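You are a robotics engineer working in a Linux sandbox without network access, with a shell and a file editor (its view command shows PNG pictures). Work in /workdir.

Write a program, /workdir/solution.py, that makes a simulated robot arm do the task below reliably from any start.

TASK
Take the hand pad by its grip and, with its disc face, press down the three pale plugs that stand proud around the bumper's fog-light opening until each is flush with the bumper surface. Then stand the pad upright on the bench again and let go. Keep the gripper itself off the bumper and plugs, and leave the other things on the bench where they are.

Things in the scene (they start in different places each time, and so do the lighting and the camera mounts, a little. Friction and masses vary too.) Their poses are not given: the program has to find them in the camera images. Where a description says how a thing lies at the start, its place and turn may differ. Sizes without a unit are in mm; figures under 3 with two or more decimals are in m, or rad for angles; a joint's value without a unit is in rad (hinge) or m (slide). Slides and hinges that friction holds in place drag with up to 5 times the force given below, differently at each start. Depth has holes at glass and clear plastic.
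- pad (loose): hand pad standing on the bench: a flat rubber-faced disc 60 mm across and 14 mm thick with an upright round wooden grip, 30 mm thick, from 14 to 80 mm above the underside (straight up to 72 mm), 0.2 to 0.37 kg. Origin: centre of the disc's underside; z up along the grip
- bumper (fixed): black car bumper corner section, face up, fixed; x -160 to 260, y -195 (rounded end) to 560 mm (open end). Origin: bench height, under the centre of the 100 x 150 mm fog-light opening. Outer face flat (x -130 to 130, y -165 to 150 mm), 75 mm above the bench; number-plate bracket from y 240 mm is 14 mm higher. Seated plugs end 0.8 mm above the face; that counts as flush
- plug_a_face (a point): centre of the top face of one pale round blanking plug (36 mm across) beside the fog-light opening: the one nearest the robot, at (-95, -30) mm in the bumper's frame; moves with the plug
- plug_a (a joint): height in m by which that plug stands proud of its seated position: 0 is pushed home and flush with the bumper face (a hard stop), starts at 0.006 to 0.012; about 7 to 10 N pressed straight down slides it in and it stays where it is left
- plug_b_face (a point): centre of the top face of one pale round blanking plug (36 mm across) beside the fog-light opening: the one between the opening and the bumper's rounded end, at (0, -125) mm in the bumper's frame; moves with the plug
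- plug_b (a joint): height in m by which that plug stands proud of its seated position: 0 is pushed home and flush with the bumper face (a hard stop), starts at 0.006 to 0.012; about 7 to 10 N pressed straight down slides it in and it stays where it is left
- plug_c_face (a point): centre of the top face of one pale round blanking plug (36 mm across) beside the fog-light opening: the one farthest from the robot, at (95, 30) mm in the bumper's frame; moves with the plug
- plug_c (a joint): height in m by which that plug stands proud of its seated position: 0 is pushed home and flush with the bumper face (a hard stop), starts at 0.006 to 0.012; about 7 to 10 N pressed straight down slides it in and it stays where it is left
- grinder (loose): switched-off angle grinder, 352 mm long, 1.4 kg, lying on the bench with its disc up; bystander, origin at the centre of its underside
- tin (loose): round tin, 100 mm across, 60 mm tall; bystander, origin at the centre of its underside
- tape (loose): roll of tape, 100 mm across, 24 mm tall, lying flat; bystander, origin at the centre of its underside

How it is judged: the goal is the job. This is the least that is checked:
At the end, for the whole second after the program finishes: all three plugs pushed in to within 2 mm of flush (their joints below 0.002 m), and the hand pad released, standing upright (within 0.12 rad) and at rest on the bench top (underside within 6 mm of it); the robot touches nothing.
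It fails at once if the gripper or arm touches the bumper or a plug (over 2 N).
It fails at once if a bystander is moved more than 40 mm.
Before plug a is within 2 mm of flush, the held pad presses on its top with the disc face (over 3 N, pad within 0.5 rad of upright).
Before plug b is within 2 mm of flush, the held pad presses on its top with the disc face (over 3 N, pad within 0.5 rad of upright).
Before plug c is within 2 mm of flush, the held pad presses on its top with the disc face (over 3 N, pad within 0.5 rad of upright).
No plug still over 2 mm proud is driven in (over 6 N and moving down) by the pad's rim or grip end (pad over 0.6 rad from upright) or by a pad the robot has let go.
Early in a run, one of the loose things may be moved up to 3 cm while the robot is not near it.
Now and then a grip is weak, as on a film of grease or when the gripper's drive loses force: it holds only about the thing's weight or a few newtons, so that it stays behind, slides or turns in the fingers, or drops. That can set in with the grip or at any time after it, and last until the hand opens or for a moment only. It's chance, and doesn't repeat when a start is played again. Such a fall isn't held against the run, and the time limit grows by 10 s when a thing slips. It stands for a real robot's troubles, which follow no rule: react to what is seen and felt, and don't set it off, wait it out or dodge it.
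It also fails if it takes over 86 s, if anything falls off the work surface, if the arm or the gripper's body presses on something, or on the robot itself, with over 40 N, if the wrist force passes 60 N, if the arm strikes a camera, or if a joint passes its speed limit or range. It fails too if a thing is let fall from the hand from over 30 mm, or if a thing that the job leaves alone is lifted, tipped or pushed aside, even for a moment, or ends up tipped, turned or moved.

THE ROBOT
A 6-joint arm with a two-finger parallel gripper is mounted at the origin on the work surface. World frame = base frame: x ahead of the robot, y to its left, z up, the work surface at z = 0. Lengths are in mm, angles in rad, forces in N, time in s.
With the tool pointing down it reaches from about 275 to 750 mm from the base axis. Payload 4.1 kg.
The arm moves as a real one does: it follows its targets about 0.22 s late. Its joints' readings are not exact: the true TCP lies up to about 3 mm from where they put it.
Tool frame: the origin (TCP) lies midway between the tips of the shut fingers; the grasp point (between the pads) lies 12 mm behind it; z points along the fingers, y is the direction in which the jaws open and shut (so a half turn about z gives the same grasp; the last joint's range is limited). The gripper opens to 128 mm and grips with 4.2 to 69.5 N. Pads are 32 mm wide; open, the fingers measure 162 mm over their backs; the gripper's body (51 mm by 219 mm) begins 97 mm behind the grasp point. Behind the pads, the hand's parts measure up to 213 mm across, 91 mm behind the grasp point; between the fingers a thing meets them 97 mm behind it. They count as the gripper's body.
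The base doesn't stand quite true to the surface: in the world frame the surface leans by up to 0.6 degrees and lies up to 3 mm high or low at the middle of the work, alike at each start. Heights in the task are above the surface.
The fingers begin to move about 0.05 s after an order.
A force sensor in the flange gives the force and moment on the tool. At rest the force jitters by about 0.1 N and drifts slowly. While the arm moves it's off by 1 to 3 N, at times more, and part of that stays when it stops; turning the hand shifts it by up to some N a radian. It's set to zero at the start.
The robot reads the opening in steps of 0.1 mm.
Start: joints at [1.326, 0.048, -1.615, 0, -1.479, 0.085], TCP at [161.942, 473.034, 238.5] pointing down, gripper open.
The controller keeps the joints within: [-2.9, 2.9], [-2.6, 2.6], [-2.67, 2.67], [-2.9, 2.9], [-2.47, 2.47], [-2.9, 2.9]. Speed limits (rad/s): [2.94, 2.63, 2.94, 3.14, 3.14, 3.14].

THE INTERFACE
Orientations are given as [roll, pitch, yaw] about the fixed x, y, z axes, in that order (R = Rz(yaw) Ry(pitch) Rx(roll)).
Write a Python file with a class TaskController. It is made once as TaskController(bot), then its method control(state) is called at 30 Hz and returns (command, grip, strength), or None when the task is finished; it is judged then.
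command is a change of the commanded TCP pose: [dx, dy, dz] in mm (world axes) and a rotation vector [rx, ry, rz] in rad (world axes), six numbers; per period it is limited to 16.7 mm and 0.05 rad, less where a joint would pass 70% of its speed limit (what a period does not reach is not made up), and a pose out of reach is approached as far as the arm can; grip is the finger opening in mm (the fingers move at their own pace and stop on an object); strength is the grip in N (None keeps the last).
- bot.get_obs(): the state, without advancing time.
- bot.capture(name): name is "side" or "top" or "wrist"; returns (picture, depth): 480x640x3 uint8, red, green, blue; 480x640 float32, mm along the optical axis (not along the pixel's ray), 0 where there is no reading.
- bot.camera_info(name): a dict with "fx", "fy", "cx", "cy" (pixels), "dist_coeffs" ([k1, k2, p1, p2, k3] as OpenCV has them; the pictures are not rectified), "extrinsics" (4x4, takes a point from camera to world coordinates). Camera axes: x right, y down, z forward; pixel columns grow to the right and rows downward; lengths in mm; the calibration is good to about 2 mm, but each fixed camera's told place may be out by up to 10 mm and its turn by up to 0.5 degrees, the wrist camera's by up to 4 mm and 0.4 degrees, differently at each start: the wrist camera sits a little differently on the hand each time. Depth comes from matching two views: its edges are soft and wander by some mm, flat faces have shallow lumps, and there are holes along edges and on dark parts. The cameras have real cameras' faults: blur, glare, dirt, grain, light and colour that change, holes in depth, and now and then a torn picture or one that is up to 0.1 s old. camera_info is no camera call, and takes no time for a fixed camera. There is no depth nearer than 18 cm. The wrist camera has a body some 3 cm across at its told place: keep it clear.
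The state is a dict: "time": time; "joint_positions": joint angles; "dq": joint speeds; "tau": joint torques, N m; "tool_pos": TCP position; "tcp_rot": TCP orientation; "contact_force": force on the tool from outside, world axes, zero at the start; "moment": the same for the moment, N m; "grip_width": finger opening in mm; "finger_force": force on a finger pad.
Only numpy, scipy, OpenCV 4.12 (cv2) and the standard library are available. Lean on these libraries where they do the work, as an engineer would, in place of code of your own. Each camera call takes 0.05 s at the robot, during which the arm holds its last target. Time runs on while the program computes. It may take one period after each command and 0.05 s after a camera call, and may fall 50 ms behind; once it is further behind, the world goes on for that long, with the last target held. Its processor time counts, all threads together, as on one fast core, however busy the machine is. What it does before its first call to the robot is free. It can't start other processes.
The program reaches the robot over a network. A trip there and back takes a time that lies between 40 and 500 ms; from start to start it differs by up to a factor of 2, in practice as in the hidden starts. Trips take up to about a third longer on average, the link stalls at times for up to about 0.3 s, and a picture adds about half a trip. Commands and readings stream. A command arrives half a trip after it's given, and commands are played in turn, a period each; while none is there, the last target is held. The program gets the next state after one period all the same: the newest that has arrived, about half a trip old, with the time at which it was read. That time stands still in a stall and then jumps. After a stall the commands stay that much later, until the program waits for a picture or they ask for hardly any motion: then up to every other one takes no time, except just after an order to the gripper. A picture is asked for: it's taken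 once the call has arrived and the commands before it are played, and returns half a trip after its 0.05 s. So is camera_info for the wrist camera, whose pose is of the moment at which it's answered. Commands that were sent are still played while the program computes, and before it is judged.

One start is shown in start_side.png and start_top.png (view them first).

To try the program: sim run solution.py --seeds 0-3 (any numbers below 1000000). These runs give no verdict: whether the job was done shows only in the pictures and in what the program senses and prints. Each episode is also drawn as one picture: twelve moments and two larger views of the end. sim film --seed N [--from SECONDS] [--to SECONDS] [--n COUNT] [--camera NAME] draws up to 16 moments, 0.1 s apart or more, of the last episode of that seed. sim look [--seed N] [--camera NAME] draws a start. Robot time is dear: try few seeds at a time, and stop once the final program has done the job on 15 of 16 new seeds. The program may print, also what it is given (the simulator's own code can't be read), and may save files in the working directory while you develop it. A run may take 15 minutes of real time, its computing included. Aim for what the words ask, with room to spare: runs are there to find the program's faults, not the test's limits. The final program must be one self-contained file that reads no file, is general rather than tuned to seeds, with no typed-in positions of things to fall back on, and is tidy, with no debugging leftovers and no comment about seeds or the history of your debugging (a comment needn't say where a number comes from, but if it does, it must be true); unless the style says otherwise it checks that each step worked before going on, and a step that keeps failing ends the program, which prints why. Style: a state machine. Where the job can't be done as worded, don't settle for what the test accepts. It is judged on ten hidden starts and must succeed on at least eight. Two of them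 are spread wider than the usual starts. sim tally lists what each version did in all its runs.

View /workdir/start_side.png

View /workdir/start_top.png

```bash
cd /workdir; ls -la; sim --help; sim run --help; sim look --help; sim film --help; nproc; python3 -c "import matplotlib; print('mpl')"
```

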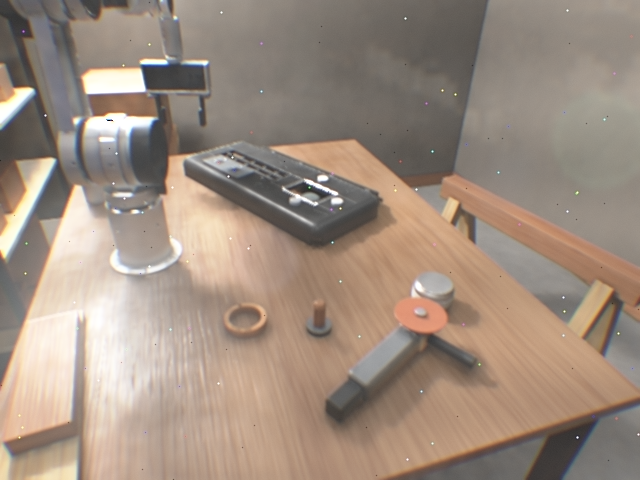

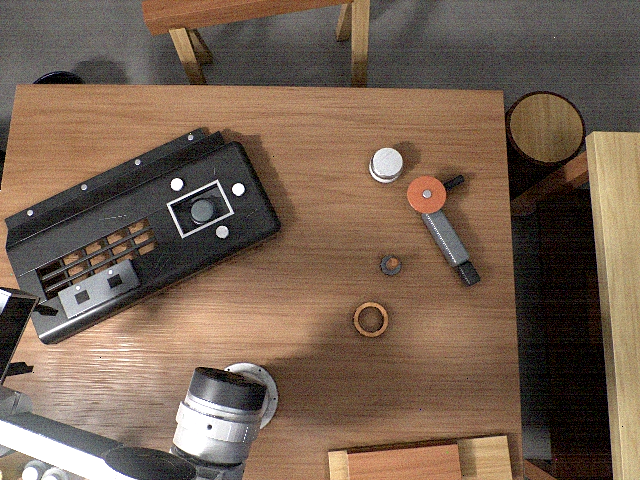

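```text
total 1040
drwxr-xr-x  3 agent agent   4096 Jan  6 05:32 .
drwxr-xr-x 23 root  root    4096 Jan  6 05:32 ..
drwxr-xr-x  2 agent agent   4096 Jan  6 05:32 pics
-rw-r--r--  1 agent agent 362528 Jan  1  1970 start_side.png
-rw-r--r--  1 agent agent 686750 Jan  1  1970 start_top.png
usage: sim [-h] {run,look,film,tally} ...

positional arguments:
  {run,look,film,tally}

options:
  -h, --help            show this help message and exit
usage: sim run [-h] [--seeds SEEDS] [--film] program

positional arguments:
  program

options:
  -h, --help     show this help message and exit
  --seeds SEEDS
  --film
usage: sim look [-h] [--seed SEED] [--camera CAMERA]

options:
  -h, --help       show this help message and exit
  --seed SEED
  --camera CAMERA
usage: sim film [-h] [--seed SEED] [--from START] [--to STOP] [--n N]
                [--camera CAMERA]

options:
  -h, --help       show this help message and exit
  --seed SEED
  --from START
  --to STOP
  --n N
  --camera CAMERA
4
Traceback (most recent call last):
  File "<string>", line 1, in <module>
    import matplotlib; print('mpl')
    ^^^^^^^^^^^^^^^^^
ModuleNotFoundError: No module named 'matplotlib'
```

```bash
cd /workdir; for s in 1 2 3 4 5 6; do sim look --seed $s --camera top; done; ls pics
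mkdir -p data
cat > probe.py <<'E'
import numpy as np, pickle, time, os
class TaskController:
    def __init__(s,bot):
        s.bot=bot
    def control(s,st):
        d={'st':st}
        print(st)
        for n in ('top','side','wrist'):
            t=s.bot.get_obs()['time']
            d[n]=(s.bot.capture(n),s.bot.camera_info(n))
            print(n,t,s.bot.get_obs()['time'],d[n][1])
        d['top2']=(s.bot.capture('top'),d['top'][1])
        k=len(os.listdir('/workdir/data'))
        pickle.dump(d,open('/workdir/data/p%d_%d.pkl'%(k,os.getpid()),'wb'))
        return None
E
sim run probe.py --seeds 0-0; ls data
```

```text
picture: /workdir/pics/look_1.png
picture: /workdir/pics/look_2.png
picture: /workdir/pics/look_3.png
picture: /workdir/pics/look_4.png
picture: /workdir/pics/look_5.png
picture: /workdir/pics/look_6.png
look_1.png
look_2.png
look_3.png
look_4.png
look_5.png
look_6.png
seed 0: ran (2.51 s)
  peaks (forces smoothed over 0.04 s; joint_speed as a share of its limit): {'wrist_N': 0.04, 'joint_speed': 0.0}
  printed:
    {'time': 0.0, 'joint_positions': array([ 1.32590038e+00,  4.81886708e-02, -1.61560396e+00,  8.44443552e-05,
           -1.47894005e+00,  8.48961972e-02]), 'dq': array([ 1.05174034e-03, -5.97226679e-04, -2.47689822e-03, -8.34184989e-04,
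           -1.42942061e-03, -1.90492967e-05]), 'tau': array([-9.26162398e-02, -3.70079965e+01,  3.02374034e+01, -1.44459268e+00,
            8.62900010e-03,  1.11016375e-02]), 'tool_pos': array([161.78666444, 472.55246054, 237.97045557]), 'tcp_rot': array([3.14157976e+00, 1.14304416e-03, 1.24099638e+00]), 'contact_force': array([0., 0., 0.]), 'moment': array([-3.51994197e-05, -4.95267080e-04,  2.99592207e-04]), 'finger_force': 0.0, 'grip_width': 128.438}
    top 0.0 0.2 {'fx': 463.1133333333333, 'fy': 462.9133333333333, 'cx': 319.70666666666665, 'cy': 245.05999999999997, 'dist_coeffs': array([-7.390e-03, -5.318e-02, -5.800e-04,  2.000e-05,  3.621e-02]), 'extrinsics': array([[-1.01339420e-02, -9.82437040e-01,  1.86318987e-01,
             2.19296087e+02],
           [-9.99948184e-01,  1.01364942e-02, -9.38978909e-04,
            -2.22492661e+02],
           [-9.66133665e-04, -1.86318848e-01, -9.82488857e-01,
             1.35841805e+03],
           [ 0.00000000e+00,  0.00000000e+00,  0.00000000e+00,
             1.00000000e+00]])}
    side 0.2 0.4667 {'fx': 430.63, 'fy': 430.56, 'cx': 314.25, 'cy': 244.6, 'dist_coeffs': array([-0.04981,  0.05189, -0.00034,  0.00079, -0.01515]), 'extrinsics': array([[ 9.46636094e-01, -1.72583151e-01,  2.72204264e-01,
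             1.49696099e+02],
           [-3.22303984e-01, -5.08194904e-01,  7.98660179e-01,
            -1.13266353e+03],
           [ 4.97529407e-04, -8.43773071e-01, -5.36699877e-01,
             6.91508294e+02],
           [ 0.00000000e+00,  0.00000000e+00,  0.00000000e+00,
             1.00000000e+00]])}
    wrist 0.4667 0.875 {'fx': 434.15999999999997, 'fy': 435.4266666666666, 'cx': 319.5, 'cy': 239.5, 'dist_coeffs': array([-0.08095,  0.06   ,  0.     ,  0.     ,  0.     ]), 'extrinsics': array([[ 9.45704449e-01, -3.13477377e-01, -8.58779902e-02,
             1.98794438e+02],
           [-3.25027712e-01, -9.11864567e-01, -2.50718961e-01,
             5.46342556e+02],
           [ 2.85625834e-04,  2.65018763e-01, -9.64243213e-01,
             4.30465606e+02],
           [ 0.00000000e+00,  0.00000000e+00,  0.00000000e+00,
             1.00000000e+00]])}
1 run
p0_1185.pkl
```

```bash
cd /workdir; cat > v.py <<'E'
import cv2,numpy as np,pickle,glob
ims=[cv2.imread('pics/look_%d.png'%i) for i in range(1,7)]
print(ims[0].shape)
cv2.imwrite('m.png',np.vstack([np.hstack(ims[:3]),np.hstack(ims[3:])]))
d=pickle.load(open(glob.glob('data/p0*')[0],'rb'))
rows=[]
for n in ('top','side','wrist'):
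    (rgb,dep),ci=d[n]
    u,v=np.meshgrid(np.arange(640.),np.arange(480.))
    K=np.array([[ci['fx'],0,ci['cx']],[0,ci['fy'],ci['cy']],[0,0,1]])
    p=cv2.undistortPoints(np.stack([u,v],-1).reshape(-1,1,2),K,ci['dist_coeffs']).reshape(480,640,2)
    P=np.dstack([p,np.ones((480,640))])*dep[...,None]
    T=ci['extrinsics'];W=P@T[:3,:3].T+T[:3,3]
    h=cv2.applyColorMap(np.clip((W[...,2]+20)*2,0,255).astype(np.uint8),cv2.COLORMAP_TURBO);h[dep==0]=0
    rows.append(np.hstack([rgb[...,::-1],h]))
cv2.imwrite('d.png',np.vstack(rows))
E
python3 v.py
```

View /workdir/m.png

View /workdir/d.png

```text
(480, 640, 3)
```

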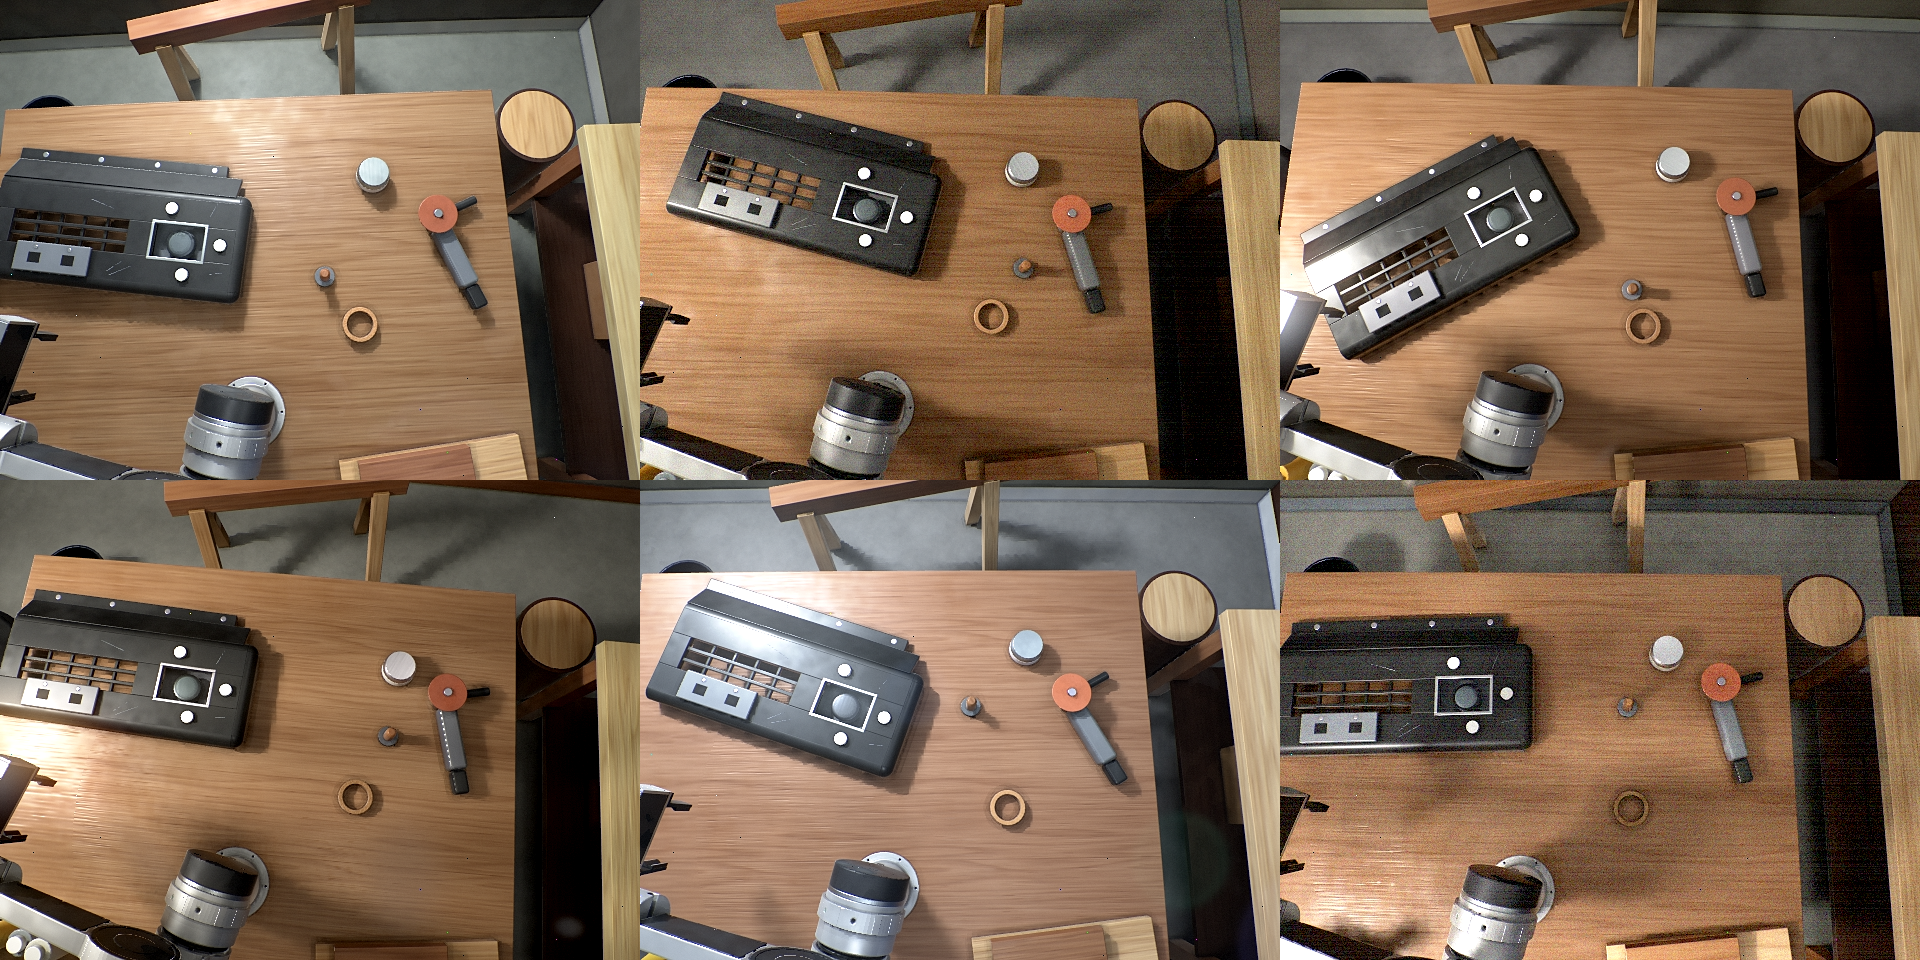

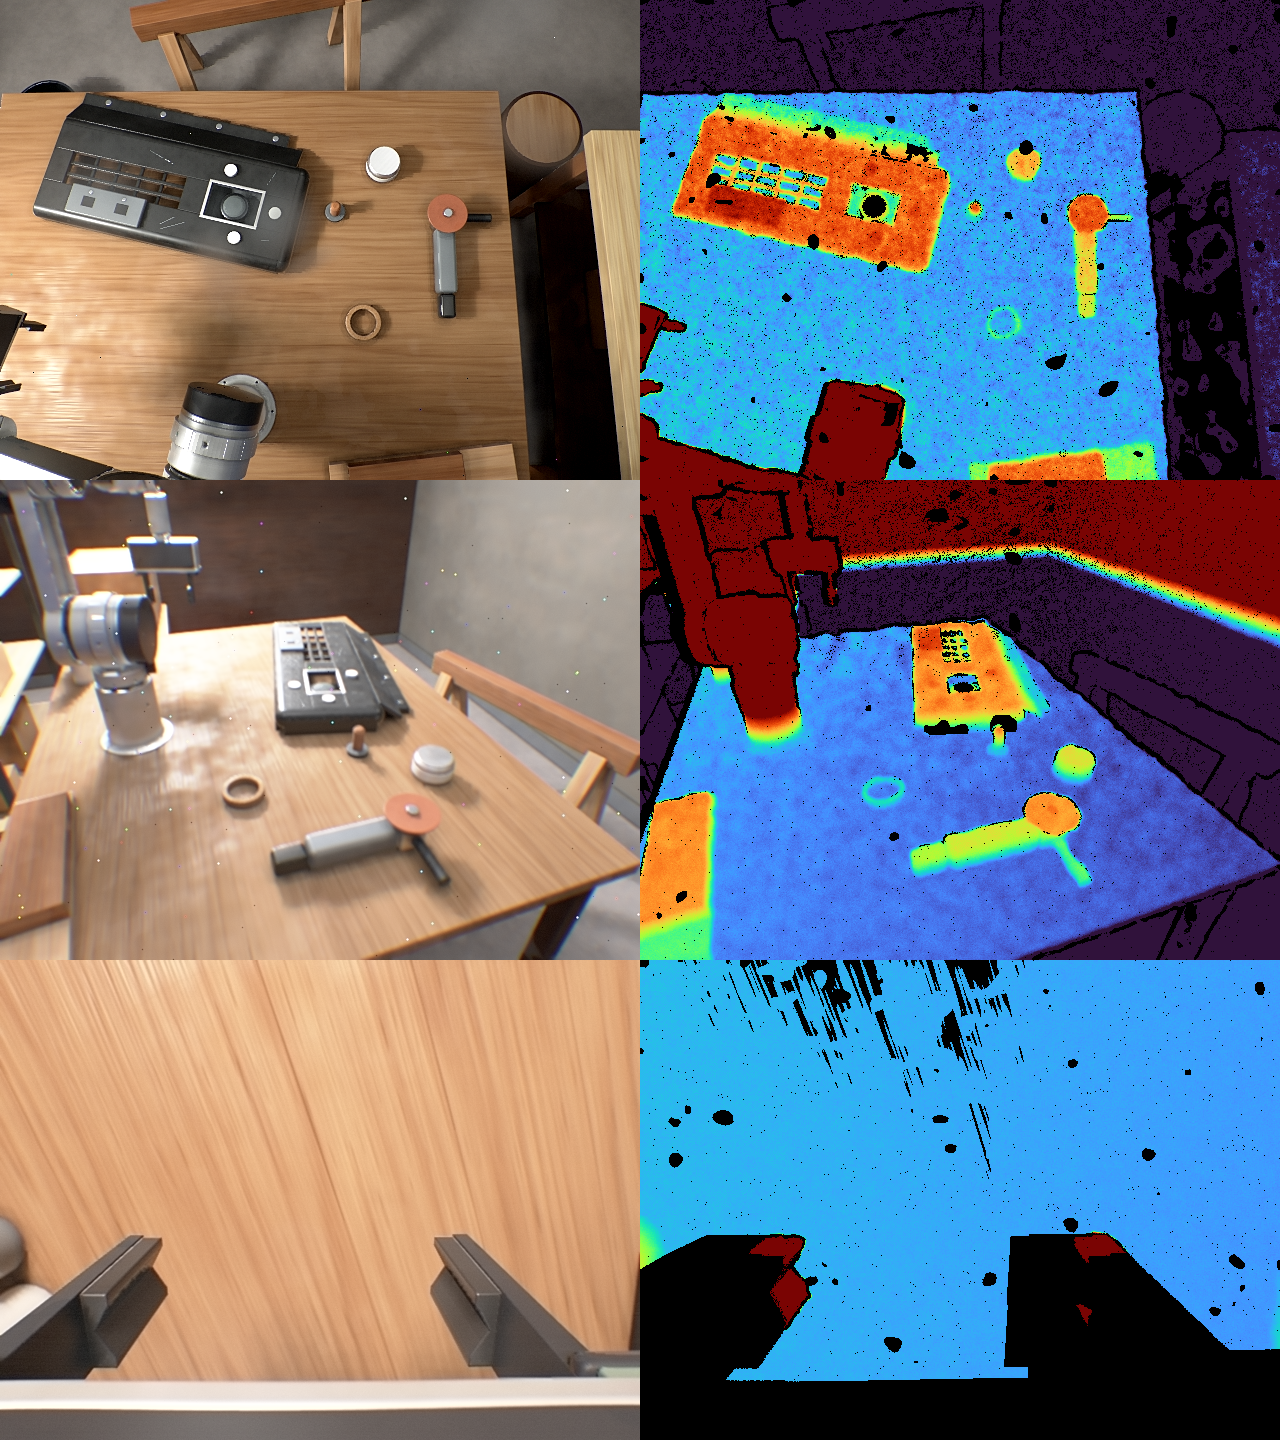

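```bash
cd /workdir; cat > perc.py <<'E'
import itertools
import cv2
import numpy as np
from scipy import ndimage, optimize
from scipy.spatial.transform import Rotation

PLUGS = {"a": (-95.0, -30.0), "b": (0.0, -125.0), "c": (95.0, 30.0)}
PLUG_XY=np.array(list(PLUGS.values()))
def fit_plane(points, tolerances):
    design = np.c_[points[:, :2], np.ones(len(points))]
    plane = np.array([0.0, 0.0, np.median(points[:, 2])])
    for tol in tolerances:
        near = np.abs(points[:, 2] - design @ plane) < tol
        plane = np.linalg.lstsq(design[near], points[near, 2], rcond=None)[0]
    return plane
class View:
    def __init__(s,rgb,depth,ci):
        s.rgb=rgb
        s.K=np.array([[ci['fx'],0,ci['cx']],[0,ci['fy'],ci['cy']],[0,0,1]]);s.dist=np.array(ci['dist_coeffs']);s.T=np.array(ci['extrinsics'])
        u,v=np.meshgrid(np.arange(640.),np.arange(480.))
        p=cv2.undistortPoints(np.stack([u,v],-1).reshape(-1,1,2),s.K,s.dist).reshape(480,640,2)
        P=np.dstack([p,np.ones((480,640))])*depth[...,None]
        s.W=P@s.T[:3,:3].T+s.T[:3,3]; s.ok=depth>0
        s.points=s.W[s.ok]
    def ortho(s,corner,size,cell,z):
        M=np.array([[cell,0,corner[0]],[0,cell,corner[1]],[0,0,z]])
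        M[:,2]-=s.T[:3,3]
        H=s.T[:3,:3].T@M
        mx,my=cv2.initUndistortRectifyMap(s.K,s.dist,np.linalg.inv(H),np.eye(3),size,cv2.CV_32FC1)
        return cv2.remap(s.rgb,mx,my,cv2.INTER_LINEAR)
def find_plugs(v,z):
    cell=2.;corner=np.array([150,-450.])
    g=v.ortho(corner,(400,550),cell,z).min(axis=2).astype(np.float32)
    r=np.hypot(*np.mgrid[-14:15,-14:15])*cell
    t=np.clip((18-r)/cell+.5,0,1).astype(np.float32)
    sc=np.pad(cv2.matchTemplate(g,t,cv2.TM_CCOEFF_NORMED),14)
    pk=np.argwhere((sc==ndimage.maximum_filter(sc,11))&(sc>.5))
    pk=pk[np.argsort(-sc[tuple(pk.T)])][:12]
    return pk[:,::-1]*cell+corner,sc[tuple(pk.T)]
E
cat > probe.py <<'E'
import numpy as np, pickle, time, os, sys
exec(open('/workdir/perc.py').read())
class TaskController:
    def __init__(s,bot):
        s.bot=bot; s.g=s.run(); s.log=[]; s.views=[]
        s.grip=70;s.str=69
    def control(s,st):
        s.st=st
        try: c=next(s.g)
        except StopIteration:
            pickle.dump((s.log,s.views),open('/workdir/data/e%d.pkl'%len(os.listdir('/workdir/data')),'wb')); return None
        s.log.append((s.tag,s.p.copy(),st))
        return c,s.grip,s.str
    def cap(s,n):
        a=s.bot.capture(n);ci=s.bot.camera_info(n);s.views.append((n,s.tag,a,ci,s.st));return View(*a,ci)
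    def mv(s,p,yaw=None,v=250,wait=20):
        p=np.array(p,float);yaw=s.yaw if yaw is None else yaw
        n=int(max(np.linalg.norm(p-s.p)/v*1.5,abs(yaw-s.yaw)*1.5,.2)*30)
        p0=s.p.copy();y0=s.yaw
        for i in range(1,n+1):
            u=i/n;u=u*u*(3-2*u)
            q=p0+(p-p0)*u;y=y0+(yaw-y0)*u
            c=np.r_[q-s.p,0,0,y-s.yaw];s.p=q;s.yaw=y
            yield c
        for i in range(wait): yield np.zeros(6)
    def run(s):
        s.tag='start';s.p=np.array(s.st['tool_pos']);s.yaw=s.st['tcp_rot'][2]
        t=s.cap('top');s.cap('top');s.cap('side')
        xy,sc=find_plugs(t,84)
        best=None
        for c in itertools.permutations(range(len(xy)),3):
            A=xy[list(c)]@[1,1j];B=PLUG_XY@[1,1j]
            r=np.vdot(B-B.mean(),A-A.mean());r/=abs(r)
            e=np.abs(A-A.mean()-r*(B-B.mean())).max()
            if e<8 and(best is None or sc[list(c)].sum()>best[0]):best=(sc[list(c)].sum(),xy[list(c)],np.angle(r),e)
        print(best,sc)
        P=best[1]
        pts=t.points;pts=pts[(pts[:,2]>50)&(pts[:,2]<100)&(pts[:,0]>250)&(pts[:,0]<750)&(pts[:,1]<0)&(pts[:,1]>-550)]
        g=np.zeros((200,200),np.uint8);ij=((pts[:,:2]-[200,-600])/4).astype(int);g[ij[:,0],ij[:,1]]=1
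        l,n=ndimage.label(cv2.dilate(g,np.ones((3,3))));l=l[ij[:,0],ij[:,1]]
        for k in range(1,n+1):
            q=pts[l==k];print(len(q),q.mean(0),np.ptp(q,axis=0))
            if len(q)>25 and np.ptp(q,axis=0)[:2].max()<45: pad=q.mean(0)[:2]
        s.tag='bumper'
        c=P.mean(0)
        yield from s.mv([c[0]-50,c[1],230],0)
        w=s.cap('wrist');s.cap('wrist')
        xy,sc=find_plugs(w,84);print(xy,sc)
        P=np.array([xy[np.argmin(np.linalg.norm(xy-p,axis=1))] for p in P])
        s.tag='pad'
        yield from s.mv([pad[0]-20,pad[1],160],0)
        w=s.cap('wrist');q=w.points
        q=q[(np.linalg.norm(q[:,:2]-pad,axis=1)<45)&(q[:,2]<100)];top=np.percentile(q[:,2],98);q=q[q[:,2]>top-6];print(pad,q.mean(0),top);pad=q.mean(0)[:2]
        yield from s.mv([*pad,110],wait=0)
        yield from s.mv([*pad,24],v=120)
        s.cap('wrist')
        s.tag='close';s.grip=0
        yield from s.mv(s.p,wait=30)
        s.tag='lift'
        yield from s.mv([*pad,130],v=150)
        s.cap('wrist')
        for k in (1,0,2):
            s.tag='go%d'%k
            yield from s.mv([*P[k],130],wait=0)
            yield from s.mv([*P[k],24+75+17])
            s.cap('wrist')
            f0=s.st['contact_force'][2];s.tag='press%d'%k
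            while s.st['contact_force'][2]-f0<42 and s.p[2]>88:
                dz=-(2.0 if s.st['contact_force'][2]-f0<25 else 1.0)/30
                s.p[2]+=dz
                yield np.array([0,0,dz,0,0,0])
            yield from s.mv(s.p,wait=20)
            s.tag='up%d'%k
            yield from s.mv([*P[k],130],wait=0)
            yield from s.mv([P[k][0]-60,P[k][1],130])
            s.cap('wrist')
        s.tag='back'
        yield from s.mv([*pad,130],wait=0)
        yield from s.mv([*pad,26],v=100)
        s.grip=70
        yield from s.mv(s.p,wait=20)
        yield from s.mv([c[0]-50,s.p[1],230] if 0 else [*pad,230],wait=0)
        yield from s.mv([c[0]-50,c[1],230],0)
        s.cap('wrist')
E
sim run probe.py --seeds 0-1; ls data pics
```

```text
seed 0: ran (72.19 s, 0.43 s of it while the program computed)
  peaks (forces smoothed over 0.04 s; joint_speed as a share of its limit): {'wrist_N': 44.13, 'joint_speed': 0.27}
  printed:
    (np.float32(2.9181821), array([[486.,  20.],
           [556., -96.],
           [686.,  34.]]), np.float64(-0.23711231763845242), np.float64(1.0851133859957744)) [0.9836537  0.96937925 0.9651491  0.7592696  0.7539481  0.6422136
     0.5784863  0.5600894  0.5524189  0.5498008  0.5422105  0.53341347]
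    5883 [567.43490748 -88.21494133  79.06531861] [356.77867437 193.99946217  45.84886098]
    126 [ 548.90896221 -543.22255248   78.50925622] [72.3911583  13.98025009 42.84737042]
    96 [ 571.10791193 -267.99237628   72.15003153] [35.00536475 32.20332321 40.6470813 ]
    669 [ 706.43774607 -414.11083975   64.30829112] [84.3162057  96.03879905 28.18263267]
    [[ 544.  -98.]
     [ 474.   18.]
     [ 674.   32.]
     [ 600.  -54.]
     [ 572.   40.]
     [ 476. -210.]
     [ 322.  264.]
     [ 678.  190.]
     [ 324. -312.]
     [ 558.  -48.]
     [ 356.   70.]
     [ 676. -240.]] [0.9168376  0.9160371  0.8190312  0.57639676 0.5604885  0.5590284
     0.5563359  0.5261845  0.51861405 0.5152856  0.5092978  0.50482607]
    [ 571.10791193 -267.99237628] [ 571.0868407  -288.49656584   83.29620377] 85.15873321525196
seed 1: ran (75.62 s, 0.33 s of it while the program computed)
  peaks (forces smoothed over 0.04 s; joint_speed as a share of its limit): {'wrist_N': 45.9, 'joint_speed': 0.24}
  printed:
    (np.float32(2.9051292), array([[386., 192.],
           [464.,  84.],
           [582., 224.]]), np.float64(-0.14953287315947889), np.float64(0.9556269549348312)) [0.97099394 0.96792024 0.9662149  0.6019511  0.55463046 0.5414034
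     0.5392116  0.5307419  0.5301261  0.52908874 0.5106772  0.50452626]
    77 [ 370.62278386 -210.65503076   70.42363681] [29.31427713 20.94178043 37.09284736]
    594 [ 530.00128009 -526.63284786   71.5274993 ] [126.47699602  55.74174727  34.55881361]
    1 [ 5.94851337e+02 -3.17281762e-01  5.09810412e+01] [0. 0. 0.]
    511 [ 673.565211   -371.02776971   55.44002483] [88.70741021 84.54133801 14.93292337]
    [[ 388.  180.]
     [ 468.   70.]
     [ 582.  212.]
     [ 232. -130.]
     [ 578.  372.]
     [ 232.  442.]
     [ 230.  368.]
     [ 230.  194.]
     [ 188. -138.]
     [ 230.  166.]
     [ 230.  302.]
     [ 502.  198.]] [0.9680695  0.95912284 0.6958297  0.6240067  0.6204097  0.5866753
     0.5268942  0.51754653 0.5174961  0.5126027  0.50885624 0.5083351 ]
    [ 370.62278386 -210.65503076] [ 397.81109922 -233.70299828   81.34913291] 82.94101085147622
seed 0 drawn, picture: /workdir/pics/film_3_0.png
seed 1 drawn, picture: /workdir/pics/film_3_1.png
2 run
data:
e1.pkl
e2.pkl
p0_1185.pkl

pics:
film_3_0.png
film_3_1.png
look_1.png
look_2.png
look_3.png
look_4.png
look_5.png
look_6.png
```

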